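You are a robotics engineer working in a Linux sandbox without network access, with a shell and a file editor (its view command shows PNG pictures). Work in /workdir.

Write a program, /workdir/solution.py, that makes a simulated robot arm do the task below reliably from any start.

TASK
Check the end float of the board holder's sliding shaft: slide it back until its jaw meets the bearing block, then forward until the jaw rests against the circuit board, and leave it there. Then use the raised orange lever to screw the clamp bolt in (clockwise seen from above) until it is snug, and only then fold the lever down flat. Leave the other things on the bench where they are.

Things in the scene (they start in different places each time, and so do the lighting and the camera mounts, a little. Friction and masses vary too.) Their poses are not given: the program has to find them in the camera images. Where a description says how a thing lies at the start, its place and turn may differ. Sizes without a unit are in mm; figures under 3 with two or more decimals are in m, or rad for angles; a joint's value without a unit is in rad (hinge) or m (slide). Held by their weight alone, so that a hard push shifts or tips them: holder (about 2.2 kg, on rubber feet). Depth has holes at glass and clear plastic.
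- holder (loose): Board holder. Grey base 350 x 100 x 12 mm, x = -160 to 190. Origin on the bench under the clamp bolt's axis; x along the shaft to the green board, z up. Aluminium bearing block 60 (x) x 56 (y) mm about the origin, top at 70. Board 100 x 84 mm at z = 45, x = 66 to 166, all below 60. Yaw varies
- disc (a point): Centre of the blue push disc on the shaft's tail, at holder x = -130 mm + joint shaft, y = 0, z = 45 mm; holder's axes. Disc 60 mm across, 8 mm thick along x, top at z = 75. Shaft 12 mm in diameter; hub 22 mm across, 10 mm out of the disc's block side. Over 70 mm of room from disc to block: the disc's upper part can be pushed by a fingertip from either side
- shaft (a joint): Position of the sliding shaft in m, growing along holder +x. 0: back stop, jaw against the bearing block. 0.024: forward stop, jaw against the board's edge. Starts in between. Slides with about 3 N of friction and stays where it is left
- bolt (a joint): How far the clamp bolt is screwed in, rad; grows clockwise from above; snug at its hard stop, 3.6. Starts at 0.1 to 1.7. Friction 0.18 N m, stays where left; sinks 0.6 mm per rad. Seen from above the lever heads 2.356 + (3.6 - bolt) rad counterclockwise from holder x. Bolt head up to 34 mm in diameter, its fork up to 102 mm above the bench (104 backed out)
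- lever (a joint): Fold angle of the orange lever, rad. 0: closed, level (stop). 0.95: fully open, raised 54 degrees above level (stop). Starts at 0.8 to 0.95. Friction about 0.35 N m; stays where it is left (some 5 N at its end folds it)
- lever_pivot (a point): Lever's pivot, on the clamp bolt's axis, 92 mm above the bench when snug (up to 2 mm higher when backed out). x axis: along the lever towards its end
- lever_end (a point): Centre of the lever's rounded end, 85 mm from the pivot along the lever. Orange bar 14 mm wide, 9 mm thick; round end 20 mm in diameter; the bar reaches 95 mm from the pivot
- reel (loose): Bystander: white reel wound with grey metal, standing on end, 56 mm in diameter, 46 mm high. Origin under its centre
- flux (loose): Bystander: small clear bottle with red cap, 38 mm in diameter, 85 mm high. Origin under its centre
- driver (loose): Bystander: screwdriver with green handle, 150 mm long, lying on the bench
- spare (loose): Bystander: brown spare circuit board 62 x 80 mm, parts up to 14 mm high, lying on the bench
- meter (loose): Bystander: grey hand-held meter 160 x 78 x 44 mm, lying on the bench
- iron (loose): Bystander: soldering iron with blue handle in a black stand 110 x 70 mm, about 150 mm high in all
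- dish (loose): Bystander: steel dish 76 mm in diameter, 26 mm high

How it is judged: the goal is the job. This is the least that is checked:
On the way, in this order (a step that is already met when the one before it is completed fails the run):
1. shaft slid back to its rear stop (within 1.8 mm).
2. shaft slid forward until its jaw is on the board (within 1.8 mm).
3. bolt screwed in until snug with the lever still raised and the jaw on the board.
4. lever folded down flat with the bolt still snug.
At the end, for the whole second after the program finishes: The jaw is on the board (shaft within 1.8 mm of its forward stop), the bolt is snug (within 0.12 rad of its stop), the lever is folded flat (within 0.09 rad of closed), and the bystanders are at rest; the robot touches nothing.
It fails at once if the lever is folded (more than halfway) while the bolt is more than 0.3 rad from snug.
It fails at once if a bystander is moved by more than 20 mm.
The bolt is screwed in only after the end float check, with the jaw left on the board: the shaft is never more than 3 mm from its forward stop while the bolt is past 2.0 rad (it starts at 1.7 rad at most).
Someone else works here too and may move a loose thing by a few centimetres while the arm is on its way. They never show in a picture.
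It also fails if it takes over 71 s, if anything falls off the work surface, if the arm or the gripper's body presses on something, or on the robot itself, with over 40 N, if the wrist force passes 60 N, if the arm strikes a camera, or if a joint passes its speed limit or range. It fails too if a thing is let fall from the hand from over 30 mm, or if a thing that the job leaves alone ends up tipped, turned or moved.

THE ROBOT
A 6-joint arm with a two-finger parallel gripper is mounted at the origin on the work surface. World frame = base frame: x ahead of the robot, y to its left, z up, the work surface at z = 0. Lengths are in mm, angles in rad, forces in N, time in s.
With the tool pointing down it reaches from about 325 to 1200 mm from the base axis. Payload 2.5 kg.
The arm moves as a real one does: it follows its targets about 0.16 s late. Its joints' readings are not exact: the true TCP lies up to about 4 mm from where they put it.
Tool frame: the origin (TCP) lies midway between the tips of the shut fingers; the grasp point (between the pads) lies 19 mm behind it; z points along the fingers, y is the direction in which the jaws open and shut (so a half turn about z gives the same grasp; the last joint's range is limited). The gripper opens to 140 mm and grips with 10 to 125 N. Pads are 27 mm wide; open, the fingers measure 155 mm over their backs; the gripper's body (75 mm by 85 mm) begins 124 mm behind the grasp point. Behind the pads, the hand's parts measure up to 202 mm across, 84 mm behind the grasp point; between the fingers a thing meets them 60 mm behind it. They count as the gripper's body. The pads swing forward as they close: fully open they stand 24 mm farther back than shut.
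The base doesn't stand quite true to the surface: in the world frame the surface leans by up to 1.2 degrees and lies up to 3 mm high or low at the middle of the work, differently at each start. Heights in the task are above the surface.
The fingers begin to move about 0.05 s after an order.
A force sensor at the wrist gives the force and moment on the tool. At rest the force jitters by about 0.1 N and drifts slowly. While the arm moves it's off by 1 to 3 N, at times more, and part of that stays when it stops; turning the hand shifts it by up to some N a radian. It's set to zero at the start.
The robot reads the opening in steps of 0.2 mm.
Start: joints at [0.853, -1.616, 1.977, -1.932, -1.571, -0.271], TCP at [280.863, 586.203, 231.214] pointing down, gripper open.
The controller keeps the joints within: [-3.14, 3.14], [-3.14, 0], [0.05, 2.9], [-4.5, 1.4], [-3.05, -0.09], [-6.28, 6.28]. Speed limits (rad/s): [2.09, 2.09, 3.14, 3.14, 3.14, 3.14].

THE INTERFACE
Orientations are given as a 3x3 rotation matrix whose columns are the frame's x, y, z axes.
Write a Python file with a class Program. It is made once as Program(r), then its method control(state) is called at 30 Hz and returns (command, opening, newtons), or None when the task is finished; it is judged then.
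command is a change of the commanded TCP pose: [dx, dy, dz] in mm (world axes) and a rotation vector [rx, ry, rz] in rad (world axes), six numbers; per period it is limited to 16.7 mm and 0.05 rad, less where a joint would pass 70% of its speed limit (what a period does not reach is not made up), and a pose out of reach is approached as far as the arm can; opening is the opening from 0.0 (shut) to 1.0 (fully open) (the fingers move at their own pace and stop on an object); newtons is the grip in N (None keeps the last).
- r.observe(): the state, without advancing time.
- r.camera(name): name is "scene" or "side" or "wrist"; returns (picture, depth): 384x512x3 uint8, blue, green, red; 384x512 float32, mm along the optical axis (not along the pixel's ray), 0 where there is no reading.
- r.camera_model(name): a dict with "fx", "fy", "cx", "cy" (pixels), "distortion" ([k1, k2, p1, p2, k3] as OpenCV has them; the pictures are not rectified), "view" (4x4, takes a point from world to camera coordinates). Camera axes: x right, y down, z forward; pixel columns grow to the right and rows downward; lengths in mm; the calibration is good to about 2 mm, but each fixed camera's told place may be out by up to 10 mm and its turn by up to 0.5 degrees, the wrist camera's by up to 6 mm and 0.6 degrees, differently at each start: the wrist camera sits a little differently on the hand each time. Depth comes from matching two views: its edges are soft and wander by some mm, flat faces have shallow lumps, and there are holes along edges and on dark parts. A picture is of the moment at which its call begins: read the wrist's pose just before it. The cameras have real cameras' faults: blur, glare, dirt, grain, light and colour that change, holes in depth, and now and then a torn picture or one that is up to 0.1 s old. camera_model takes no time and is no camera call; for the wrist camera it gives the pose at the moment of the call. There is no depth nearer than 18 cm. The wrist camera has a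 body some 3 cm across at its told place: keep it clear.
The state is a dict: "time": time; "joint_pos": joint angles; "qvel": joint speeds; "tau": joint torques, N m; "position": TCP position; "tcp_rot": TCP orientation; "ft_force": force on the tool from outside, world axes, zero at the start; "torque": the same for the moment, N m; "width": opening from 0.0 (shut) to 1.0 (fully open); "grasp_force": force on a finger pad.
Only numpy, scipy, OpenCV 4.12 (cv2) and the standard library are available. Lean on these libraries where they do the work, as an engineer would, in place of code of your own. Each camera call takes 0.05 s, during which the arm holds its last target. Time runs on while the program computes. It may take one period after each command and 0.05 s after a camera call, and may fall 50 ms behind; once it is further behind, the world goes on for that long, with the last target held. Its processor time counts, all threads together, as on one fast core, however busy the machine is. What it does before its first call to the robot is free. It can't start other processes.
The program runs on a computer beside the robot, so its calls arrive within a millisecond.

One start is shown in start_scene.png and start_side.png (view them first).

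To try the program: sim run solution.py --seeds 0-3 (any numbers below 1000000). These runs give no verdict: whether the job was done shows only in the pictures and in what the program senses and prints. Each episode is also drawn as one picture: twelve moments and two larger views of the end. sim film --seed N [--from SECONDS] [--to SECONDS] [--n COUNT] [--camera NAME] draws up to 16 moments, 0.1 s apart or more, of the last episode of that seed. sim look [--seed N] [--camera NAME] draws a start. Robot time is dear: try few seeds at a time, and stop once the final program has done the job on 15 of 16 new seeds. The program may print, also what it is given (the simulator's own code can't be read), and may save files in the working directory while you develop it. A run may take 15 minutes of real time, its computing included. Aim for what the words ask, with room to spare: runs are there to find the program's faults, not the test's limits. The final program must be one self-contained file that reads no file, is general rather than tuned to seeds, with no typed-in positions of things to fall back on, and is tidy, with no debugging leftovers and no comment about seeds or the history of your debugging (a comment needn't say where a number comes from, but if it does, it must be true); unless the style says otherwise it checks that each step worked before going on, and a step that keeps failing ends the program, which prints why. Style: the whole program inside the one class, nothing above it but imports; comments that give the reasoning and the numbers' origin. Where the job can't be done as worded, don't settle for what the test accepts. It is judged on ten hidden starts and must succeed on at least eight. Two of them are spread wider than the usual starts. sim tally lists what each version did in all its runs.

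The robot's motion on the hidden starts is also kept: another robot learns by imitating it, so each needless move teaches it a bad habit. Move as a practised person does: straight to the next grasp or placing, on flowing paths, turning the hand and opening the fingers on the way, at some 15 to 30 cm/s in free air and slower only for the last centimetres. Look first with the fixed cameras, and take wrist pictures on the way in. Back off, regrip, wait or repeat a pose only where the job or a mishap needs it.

View /workdir/start_scene.png

View /workdir/start_side.png

```bash
cd /workdir; ls -la; sim --help; sim run --help; sim film --help; sim look --help; nproc; python3 -c "import scipy,numpy,cv2;print(scipy.__version__,numpy.__version__)"; python3 -c "import matplotlib"
```

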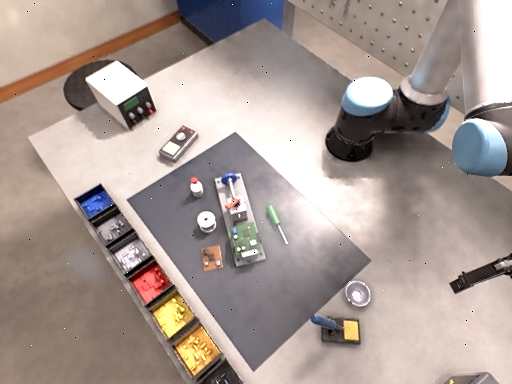

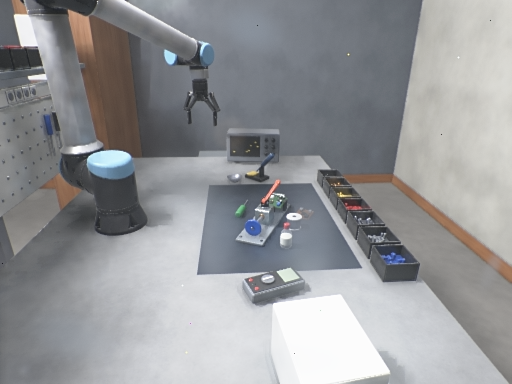

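```text
total 496
drwxr-xr-x  3 agent agent   4096 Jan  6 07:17 .
drwxr-xr-x 23 root  root    4096 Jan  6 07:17 ..
drwxr-xr-x  2 agent agent   4096 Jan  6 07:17 pics
-rw-r--r--  1 agent agent 276799 Jan  1  1970 start_scene.png
-rw-r--r--  1 agent agent 216759 Jan  1  1970 start_side.png
usage: sim [-h] {run,look,film,tally} ...

positional arguments:
  {run,look,film,tally}

options:
  -h, --help            show this help message and exit
usage: sim run [-h] [--seeds SEEDS] [--film] program

positional arguments:
  program

options:
  -h, --help     show this help message and exit
  --seeds SEEDS
  --film
usage: sim film [-h] [--seed SEED] [--from START] [--to STOP] [--n N]
                [--camera CAMERA]

options:
  -h, --help       show this help message and exit
  --seed SEED
  --from START
  --to STOP
  --n N
  --camera CAMERA
usage: sim look [-h] [--seed SEED] [--camera CAMERA]

options:
  -h, --help       show this help message and exit
  --seed SEED
  --camera CAMERA
4
1.16.1 2.3.5
Traceback (most recent call last):
  File "<string>", line 1, in <module>
    import matplotlib
ModuleNotFoundError: No module named 'matplotlib'
```

```bash
cd /workdir; mkdir -p d; cat > grab.py <<'E'
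import numpy as np, cv2, pickle, time, os
class Program:
    def __init__(s,r):
        s.r=r
        out={}
        for n in ("scene","side","wrist"):
            m=r.camera_model(n); p,d=r.camera(n); out[n]=(p,d,m)
        out['st']=r.observe()
        k=len([f for f in os.listdir('d') if f.startswith('g')])
        pickle.dump(out,open('d/g%d.pkl'%k,'wb'))
        if k==0:
            np.set_printoptions(precision=3,suppress=True)
            print(out['st']); 
            for n in ("scene","side","wrist"): print(n,out[n][2], np.linalg.inv(out[n][2]['view']))
    def control(s,st): return None
E
sim run grab.py --seeds 0-7; ls d pics
```

```text
seed 0: ran (1.45 s)
  peaks (forces smoothed over 0.04 s; joint_speed as a share of its limit): {'wrist_N': 0.04, 'joint_speed': 0.0}
seed 1: ran (1.45 s)
  peaks (forces smoothed over 0.04 s; joint_speed as a share of its limit): {'wrist_N': 0.03, 'joint_speed': 0.0}
seed 2: ran (1.45 s)
  peaks (forces smoothed over 0.04 s; joint_speed as a share of its limit): {'wrist_N': 0.02, 'joint_speed': 0.0}
  printed:
    {'time': 0.15, 'joint_pos': array([ 0.853, -1.616,  1.977, -1.932, -1.571, -0.271]), 'qvel': array([-0.001,  0.001, -0.   ,  0.001,  0.   ,  0.   ]), 'tau': array([  0.153, -41.37 , -44.363,  -4.219,  -0.024,  -0.004]), 'position': array([280.872, 586.208, 231.225]), 'tcp_rot': array([[ 0.432,  0.902,  0.   ],
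           [ 0.902, -0.432,  0.   ],
           [ 0.   ,  0.   , -1.   ]]), 'ft_force': array([-0.047,  0.033,  0.018]), 'torque': array([0.002, 0.002, 0.   ]), 'grasp_force': 0.0, 'width': 0.9995142857142856}
    scene {'fx': 324.48, 'fy': 324.48, 'cx': 257.34000000000003, 'cy': 202.62, 'distortion': array([0.028, 0.   , 0.   , 0.   , 0.   ]), 'view': array([[  -0.791,    0.612,   -0.004,  406.158],
           [   0.535,    0.688,   -0.49 , -231.987],
           [  -0.297,   -0.39 ,   -0.872, 1323.706],
           [   0.   ,    0.   ,    0.   ,    1.   ]])} [[  -0.791    0.535   -0.297  838.388]
     [   0.612    0.688   -0.39   427.343]
     [  -0.004   -0.49    -0.872 1041.856]
     [   0.       0.       0.       1.   ]]
    side {'fx': 348.56, 'fy': 348.12800000000004, 'cx': 259.38800000000003, 'cy': 192.5, 'distortion': array([-0.055,  0.059, -0.001,  0.001, -0.019]), 'view': array([[   0.996,   -0.092,    0.017, -530.45 ],
           [  -0.021,   -0.391,   -0.92 ,  117.038],
           [   0.091,    0.916,   -0.391, 1296.152],
           [   0.   ,    0.   ,    0.   ,    1.   ]])} [[    0.996    -0.021     0.091   412.211]
     [   -0.092    -0.391     0.916 -1190.269]
     [    0.017    -0.92     -0.391   623.24 ]
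     [    0.        0.        0.        1.   ]]
    wrist {'fx': 313.112, 'fy': 312.664, 'cx': 255.58800000000002, 'cy': 188.196, 'distortion': array([-0.055,  0.062,  0.   , -0.   , -0.021]), 'view': array([[  0.902,  -0.432,   0.   ,  22.177],
           [ -0.42 ,  -0.877,   0.234, 600.205],
           [ -0.101,  -0.211,  -0.972, 613.099],
           [  0.   ,   0.   ,   0.   ,   1.   ]])} [[  0.902  -0.42   -0.101 294.307]
     [ -0.432  -0.877  -0.211 665.396]
     [  0.      0.234  -0.972 455.258]
     [  0.      0.      0.      1.   ]]
seed 3: ran (1.45 s)
  peaks (forces smoothed over 0.04 s; joint_speed as a share of its limit): {'wrist_N': 0.03, 'joint_speed': 0.0}
seed 4: ran (1.45 s)
  peaks (forces smoothed over 0.04 s; joint_speed as a share of its limit): {'wrist_N': 0.02, 'joint_speed': 0.0}
seed 5: ran (1.45 s)
  peaks (forces smoothed over 0.04 s; joint_speed as a share of its limit): {'wrist_N': 0.03, 'joint_speed': 0.0}
seed 6: ran (1.45 s)
  peaks (forces smoothed over 0.04 s; joint_speed as a share of its limit): {'wrist_N': 0.03, 'joint_speed': 0.0}
seed 7: ran (1.45 s)
  peaks (forces smoothed over 0.04 s; joint_speed as a share of its limit): {'wrist_N': 0.03, 'joint_speed': 0.0}
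8 run
d:
g0.pkl
g1.pkl
g2.pkl
g3.pkl
g4.pkl
g5.pkl
g6.pkl
g7.pkl

pics:
```

```bash
cd /workdir; cat > v.py <<'E'
import numpy as np, cv2, pickle
from scipy import ndimage
def cloud(d,m):
    K=np.array([[m['fx'],0,m['cx']],[0,m['fy'],m['cy']],[0,0,1]])
    u,v=np.meshgrid(np.arange(512.),np.arange(384.))
    xy=cv2.undistortPoints(np.stack([u,v],-1).reshape(-1,1,2),K,np.array(m['distortion'])).reshape(384,512,2)
    P=np.dstack([xy*d[...,None],d]); T=np.linalg.inv(m['view'])
    return P@T[:3,:3].T+T[:3,3]
if __name__=="__main__":
  rows=[];rows2=[]
  for k in range(8):
    o=pickle.load(open(f'd/g{k}.pkl','rb'))
    p,d,m=o['scene']; P=cloud(d,m)
    z=cv2.applyColorMap(np.clip((P[...,2]+20)*255/180,0,255).astype('u1'),cv2.COLORMAP_TURBO); z[d==0]=0
    c=lambda a:cv2.resize(a[110:330,120:360],None,fx=2,fy=2,interpolation=cv2.INTER_CUBIC)
    rows.append(np.vstack([c(p),c(z)]))
    p,d,m=o['side']; P=cloud(d,m)
    z=cv2.applyColorMap(np.clip((P[...,2]+20)*255/180,0,255).astype('u1'),cv2.COLORMAP_TURBO); z[d==0]=0
    c=lambda a:cv2.resize(a[150:290,180:360],None,fx=2.67,fy=2.67,interpolation=cv2.INTER_CUBIC)
    rows2.append(np.vstack([c(p),c(z)]))
    print(np.linalg.inv(o['scene'][2]['view'])[:3,3],np.linalg.inv(o['side'][2]['view'])[:3,3])
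  cv2.imwrite('a.png',np.vstack([np.hstack(rows[:4]),np.hstack(rows[4:])]))
  cv2.imwrite('b.png',np.vstack([np.hstack(rows2[:4]),np.hstack(rows2[4:])]))
  cv2.imwrite('c.png',o['wrist'][0])
E
python3 v.py
```

View /workdir/a.png

View /workdir/b.png

View /workdir/c.png

```text
[ 838.38778064  427.34326577 1041.85585478] [  412.21102093 -1190.26939457   623.23971545]
[ 824.39768252  420.59376713 1060.80951109] [  417.57409774 -1208.48352475   592.60080207]
[ 845.23746832  413.23509322 1005.43902225] [  427.31485516 -1187.2188566    620.97972385]
[ 821.92209376  421.23083804 1043.40291919] [  384.91799259 -1177.57569292   594.45050733]
[ 807.65735802  401.9686968  1022.77934708] [  392.17367971 -1213.8616149    606.83429386]
[ 832.64681451  404.81364921 1043.75568033] [  398.10187478 -1202.16934901   604.40317694]
[ 851.92805519  454.75689906 1037.54344586] [  440.00237866 -1214.16659582   641.1660548 ]
[ 841.53064743  426.30960887 1044.84301395] [  424.7243981  -1199.65297927   619.33351508]
```

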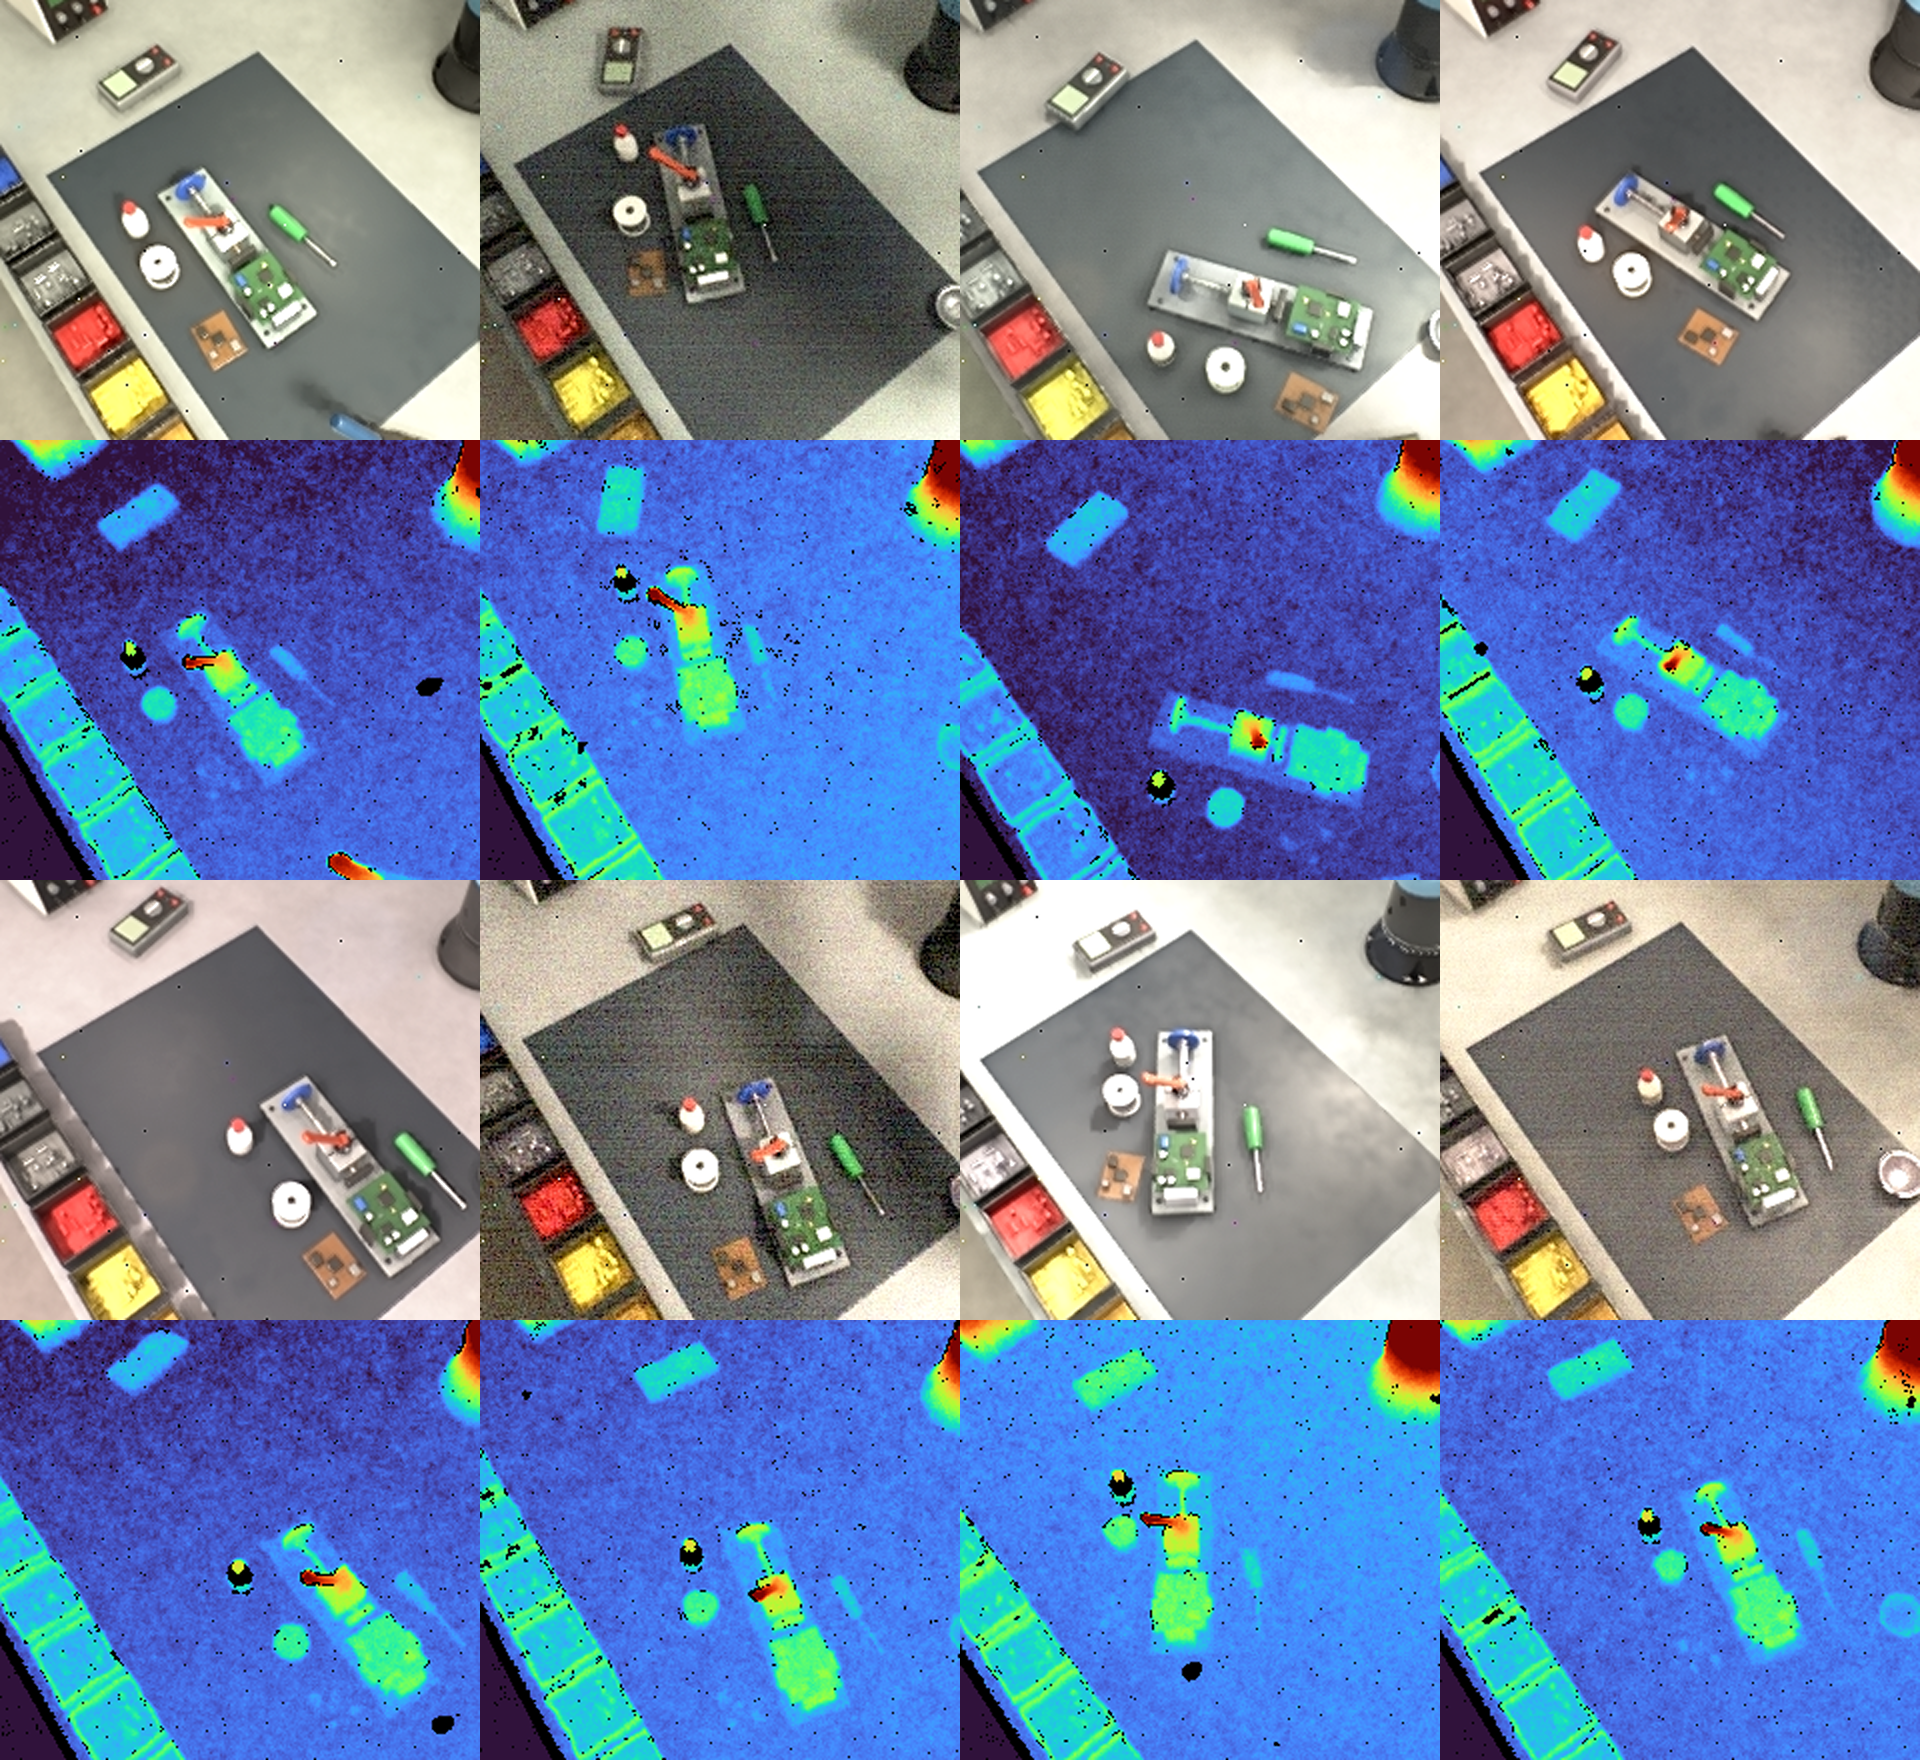

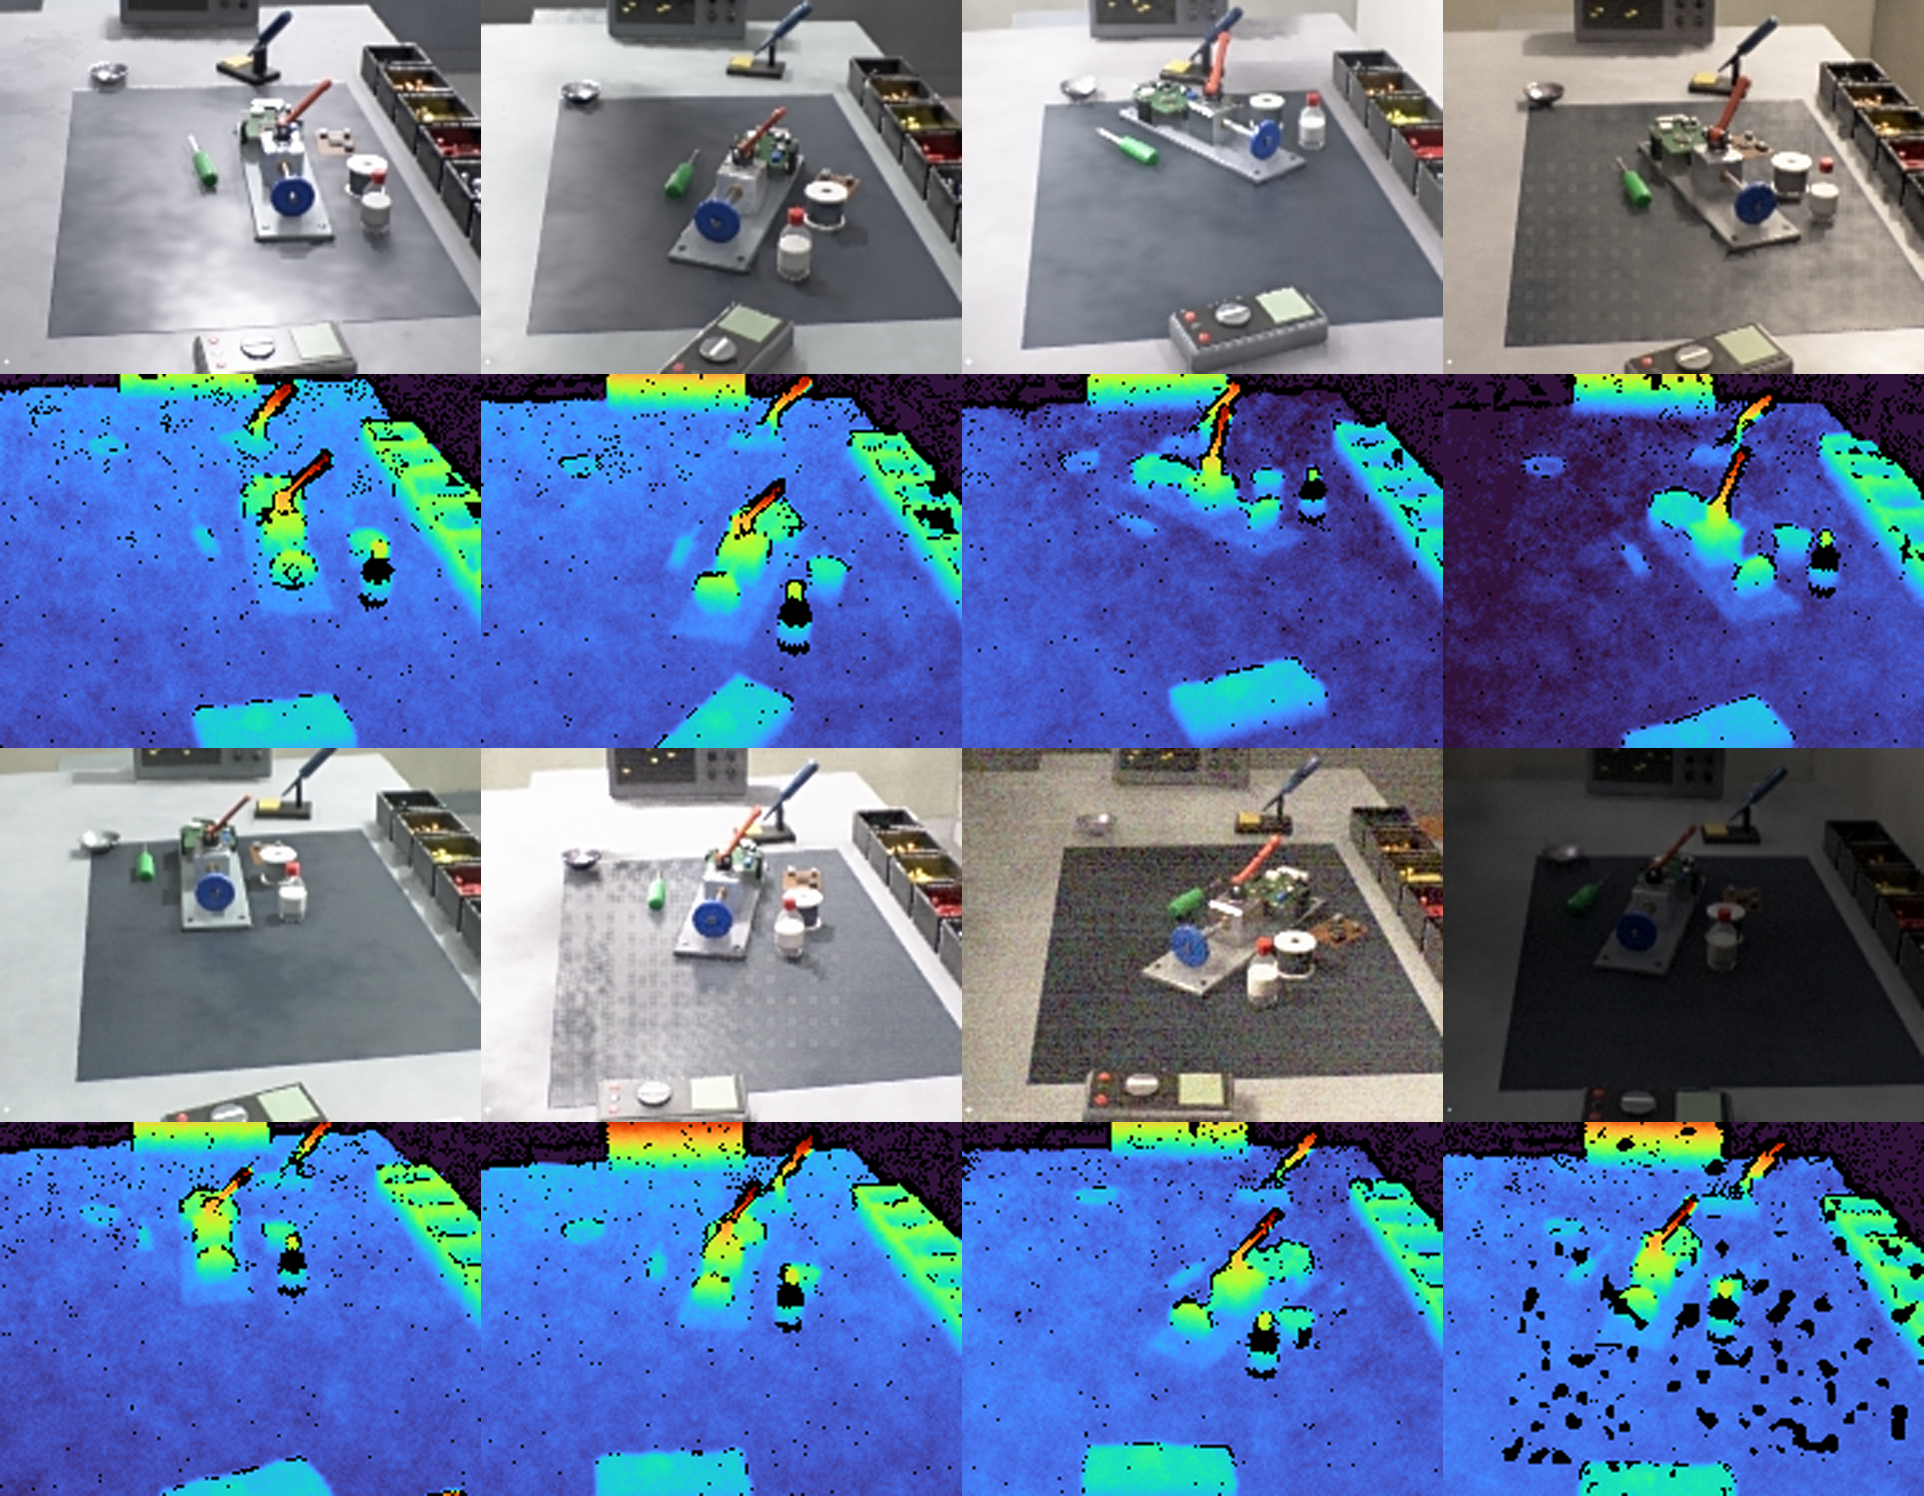

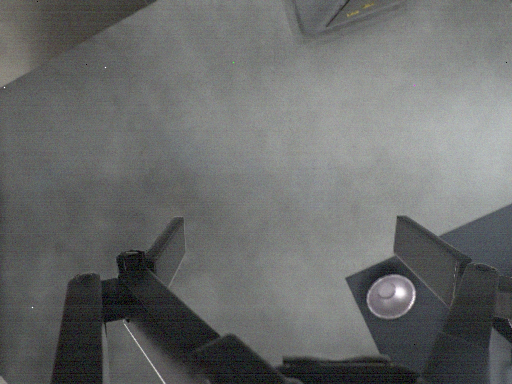

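```bash
cd /workdir; cat > coarse.py <<'E'
import numpy as np, cv2, pickle, time
from v import cloud
def plane(P,ok):
    Q=P[::4,::4][ok[::4,::4]]
    Q=Q[(np.abs(Q[:,2])<40)&(Q[:,0]>300)&(Q[:,0]<1000)&(np.abs(Q[:,1])<500)]
    A=np.c_[Q[:,:2],np.ones(len(Q))]; c=np.array([0,0,np.median(Q[:,2])])
    for t in (20,10,6,5):
        k=np.abs(A@c-Q[:,2])<t; c=np.linalg.lstsq(A[k],Q[k,2],rcond=None)[0]
    return c
def model(x,y):
    h=np.zeros_like(x)
    for x0,x1,w,z in ((-160,190,50,12),(-118,66,6,50),(-124,-112,25,65),(-30,30,28,70),(66,166,42,48)):
        h[(x>=x0)&(x<=x1)&(abs(y)<=w)]=z
    return h
C=6.
def find(p,d,m):
    P=cloud(d,m); ok=d>0; c=plane(P,ok); Q=P[ok]; h=Q[:,2]-Q[:,:2]@c[:2]-c[2]
    o=np.array([100,-700.]); n=(180,230)
    ij=((Q[:,:2]-o)/C).round().astype(int); k=(ij>=0).all(1)&(ij<n).all(1)&(h>-30)
    f=ij[k,1]*n[0]+ij[k,0]
    S=np.bincount(f,np.clip(h[k],0,70),n[0]*n[1]).reshape(n[1],n[0]).astype('f4'); W=np.bincount(f,None,n[0]*n[1]).reshape(n[1],n[0]).astype('f4')
    H=cv2.GaussianBlur(S,(0,0),.8)/(cv2.GaussianBlur(W,(0,0),.8)+1e-6)
    g=np.arange(-35,36)*C; X,Y=np.meshgrid(g,g); best=[]
    for a in np.arange(0,360,6):
        ca,sa=np.cos(np.radians(a)),np.sin(np.radians(a)); x=ca*X+sa*Y; y=-sa*X+ca*Y
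        T=cv2.GaussianBlur(model(x,y).astype('f4'),(0,0),.8); M=((x>-175)&(x<205)&(abs(y)<65)).astype('f4')
        R=cv2.matchTemplate(H,T,cv2.TM_SQDIFF,mask=M)/M.sum()
        v,_,l,_=cv2.minMaxLoc(R); best.append((v**.5,a,*(o+(np.array(l)+35)*C)))
    best.sort(); return best,c
if __name__=="__main__":
  for k in range(8):
    o=pickle.load(open(f'd/g{k}.pkl','rb')); t=time.process_time()
    b,c=find(*o['scene']); print(np.round(b[0],1),np.round([x for x in b if abs((x[1]-b[0][1]+180)%360-180)>30][0],1),c.round(3),time.process_time()-t)
E
python3 coarse.py
cat > grab2.py <<'E'
import numpy as np, cv2, pickle, os, sys
sys.path.insert(0,'/workdir')
from scipy.spatial.transform import Rotation as Ro
exec(open('/workdir/v.py').read().split('if __name__')[0])
exec(open('/workdir/coarse.py').read().split('if __name__')[0].replace('from v import cloud',''))
def RR(h): return np.array([[np.cos(h),np.sin(h),0],[np.sin(h),-np.cos(h),0],[0,0,-1]])
class Program:
    def __init__(s,r):
        s.r=r; s.st=r.observe(); s.p=s.st['position'].copy(); s.h=np.arctan2(s.st['tcp_rot'][1,0],s.st['tcp_rot'][0,0]); s.g=s.run(); s.o=1; s.out={'log':[]}
    def go(s,p,h,o,T):
        p0,h0=s.p.copy(),s.h; n=int(T*30)
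        for i in range(1,n+16):
            u=min(1,i/n); u=u*u*(3-2*u); q=p0+(p-p0)*u; k=h0+(h-h0)*u
            c=[*(q-s.p),0,0,k-s.h]; s.p,s.h=q,k
            yield c,o,10
    def snap(s,name,cam='wrist'):
        st=s.r.observe(); m=s.r.camera_model(cam); p,d=s.r.camera(cam); s.out[name]=(p,d,m,st)
    def run(s):
        s.snap('scene','scene'); s.snap('start')
        b,c=find(*s.out['scene'][:3]); _,a,x,y=b[0]; a=np.radians(a); s.out['pose']=(x,y,a,c)
        W=lambda u,v,z:np.array([x+u*np.cos(a)-v*np.sin(a),y+u*np.sin(a)+v*np.cos(a),z+c@[x,y,1]])
        yield from s.go(W(-100,0,230),a-np.pi/2,.25,3); s.snap('h1'); s.snap('scene2','scene')
        yield from s.go(W(-118,0,130),a-np.pi/2,.25,1); s.snap('h2')
        yield from s.go(W(-118,0,95),a-np.pi/2,.25,.6); s.snap('h3')
        yield from s.go(W(-118,0,210),a-np.pi/2,.0,1); s.snap('h4')
        yield from s.go(W(0,-50,210),a-np.pi/2,.25,1); s.snap('h5')
        yield from s.go(W(-40,40,210),a-np.pi*1.25,.25,2.5); s.snap('h6')
        pickle.dump(s.out,open('d/w%d.pkl'%abs(x*1000+y),'wb'))
    def control(s,st):
        s.st=st; s.out['log'].append((st,s.p.copy(),s.h)); return next(s.g,None)
E
sim run grab2.py --seeds 0-3; ls d pics
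```

```text
[  9.8  90.  622.    2. ] [ 16.4 264.  628.  116. ] [ 4.000e-03  2.200e-02 -7.396e+00] 0.358051008
[ 11.1  66.  568.  -76. ] [ 16.5 252.  616.   38. ] [-6.0000e-03  1.7000e-02  1.1483e+01] 0.16862929400000004
[  9.5 126.  592.  164. ] [ 16.4 300.  526.  272. ] [-0.015  0.003 -1.433] 0.16802603500000002
[ 10. 108. 592.   2.] [ 15.9 288.  556.  116. ] [ 2.2000e-02  3.0000e-03 -1.4028e+01] 0.167816454
[ 10.7  90.  496.  164. ] [ 16.7 264.  508.  272. ] [ 0.004  0.018 -3.299] 0.16938124500000007
[  9.6  78.  568.  128. ] [ 16.2 258.  598.  248. ] [-4.000e-03  1.400e-02  7.406e+00] 0.16880768499999999
[ 10.4  54.  580.  -10. ] [ 16.1 234.  652.   86. ] [-1.8000e-02 -3.0000e-03  2.1939e+01] 0.16797945499999978
[ 10.1  78.  514.   80. ] [ 16.3 258.  544.  200. ] [-1.2000e-02  4.0000e-03  1.1636e+01] 0.16840700500000017
seed 0: ran (14.02 s, 0.17 s of it while the program computed)
  peaks (forces smoothed over 0.04 s; joint_speed as a share of its limit): {'wrist_N': 0.91, 'joint_speed': 0.43}
seed 1: ran (14.02 s, 0.17 s of it while the program computed)
  peaks (forces smoothed over 0.04 s; joint_speed as a share of its limit): {'wrist_N': 0.93, 'joint_speed': 0.42}
seed 2: ran (14.02 s, 0.17 s of it while the program computed)
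  peaks (forces smoothed over 0.04 s; joint_speed as a share of its limit): {'wrist_N': 0.93, 'joint_speed': 0.42}
seed 3: ran (14.02 s, 0.17 s of it while the program computed)
  peaks (forces smoothed over 0.04 s; joint_speed as a share of its limit): {'wrist_N': 0.91, 'joint_speed': 0.42}
seed 0 drawn, picture: /workdir/pics/film_12_0.png
seed 1 drawn, picture: /workdir/pics/film_12_1.png
seed 2 drawn, picture: /workdir/pics/film_12_2.png
seed 3 drawn, picture: /workdir/pics/film_12_3.png
4 run
d:
g0.pkl
g1.pkl
g2.pkl
g3.pkl
g4.pkl
g5.pkl
g6.pkl
g7.pkl
w567924.pkl
w592002.pkl
w592164.pkl
w622002.pkl

pics:
film_12_0.png
film_12_1.png
film_12_2.png
film_12_3.png
```

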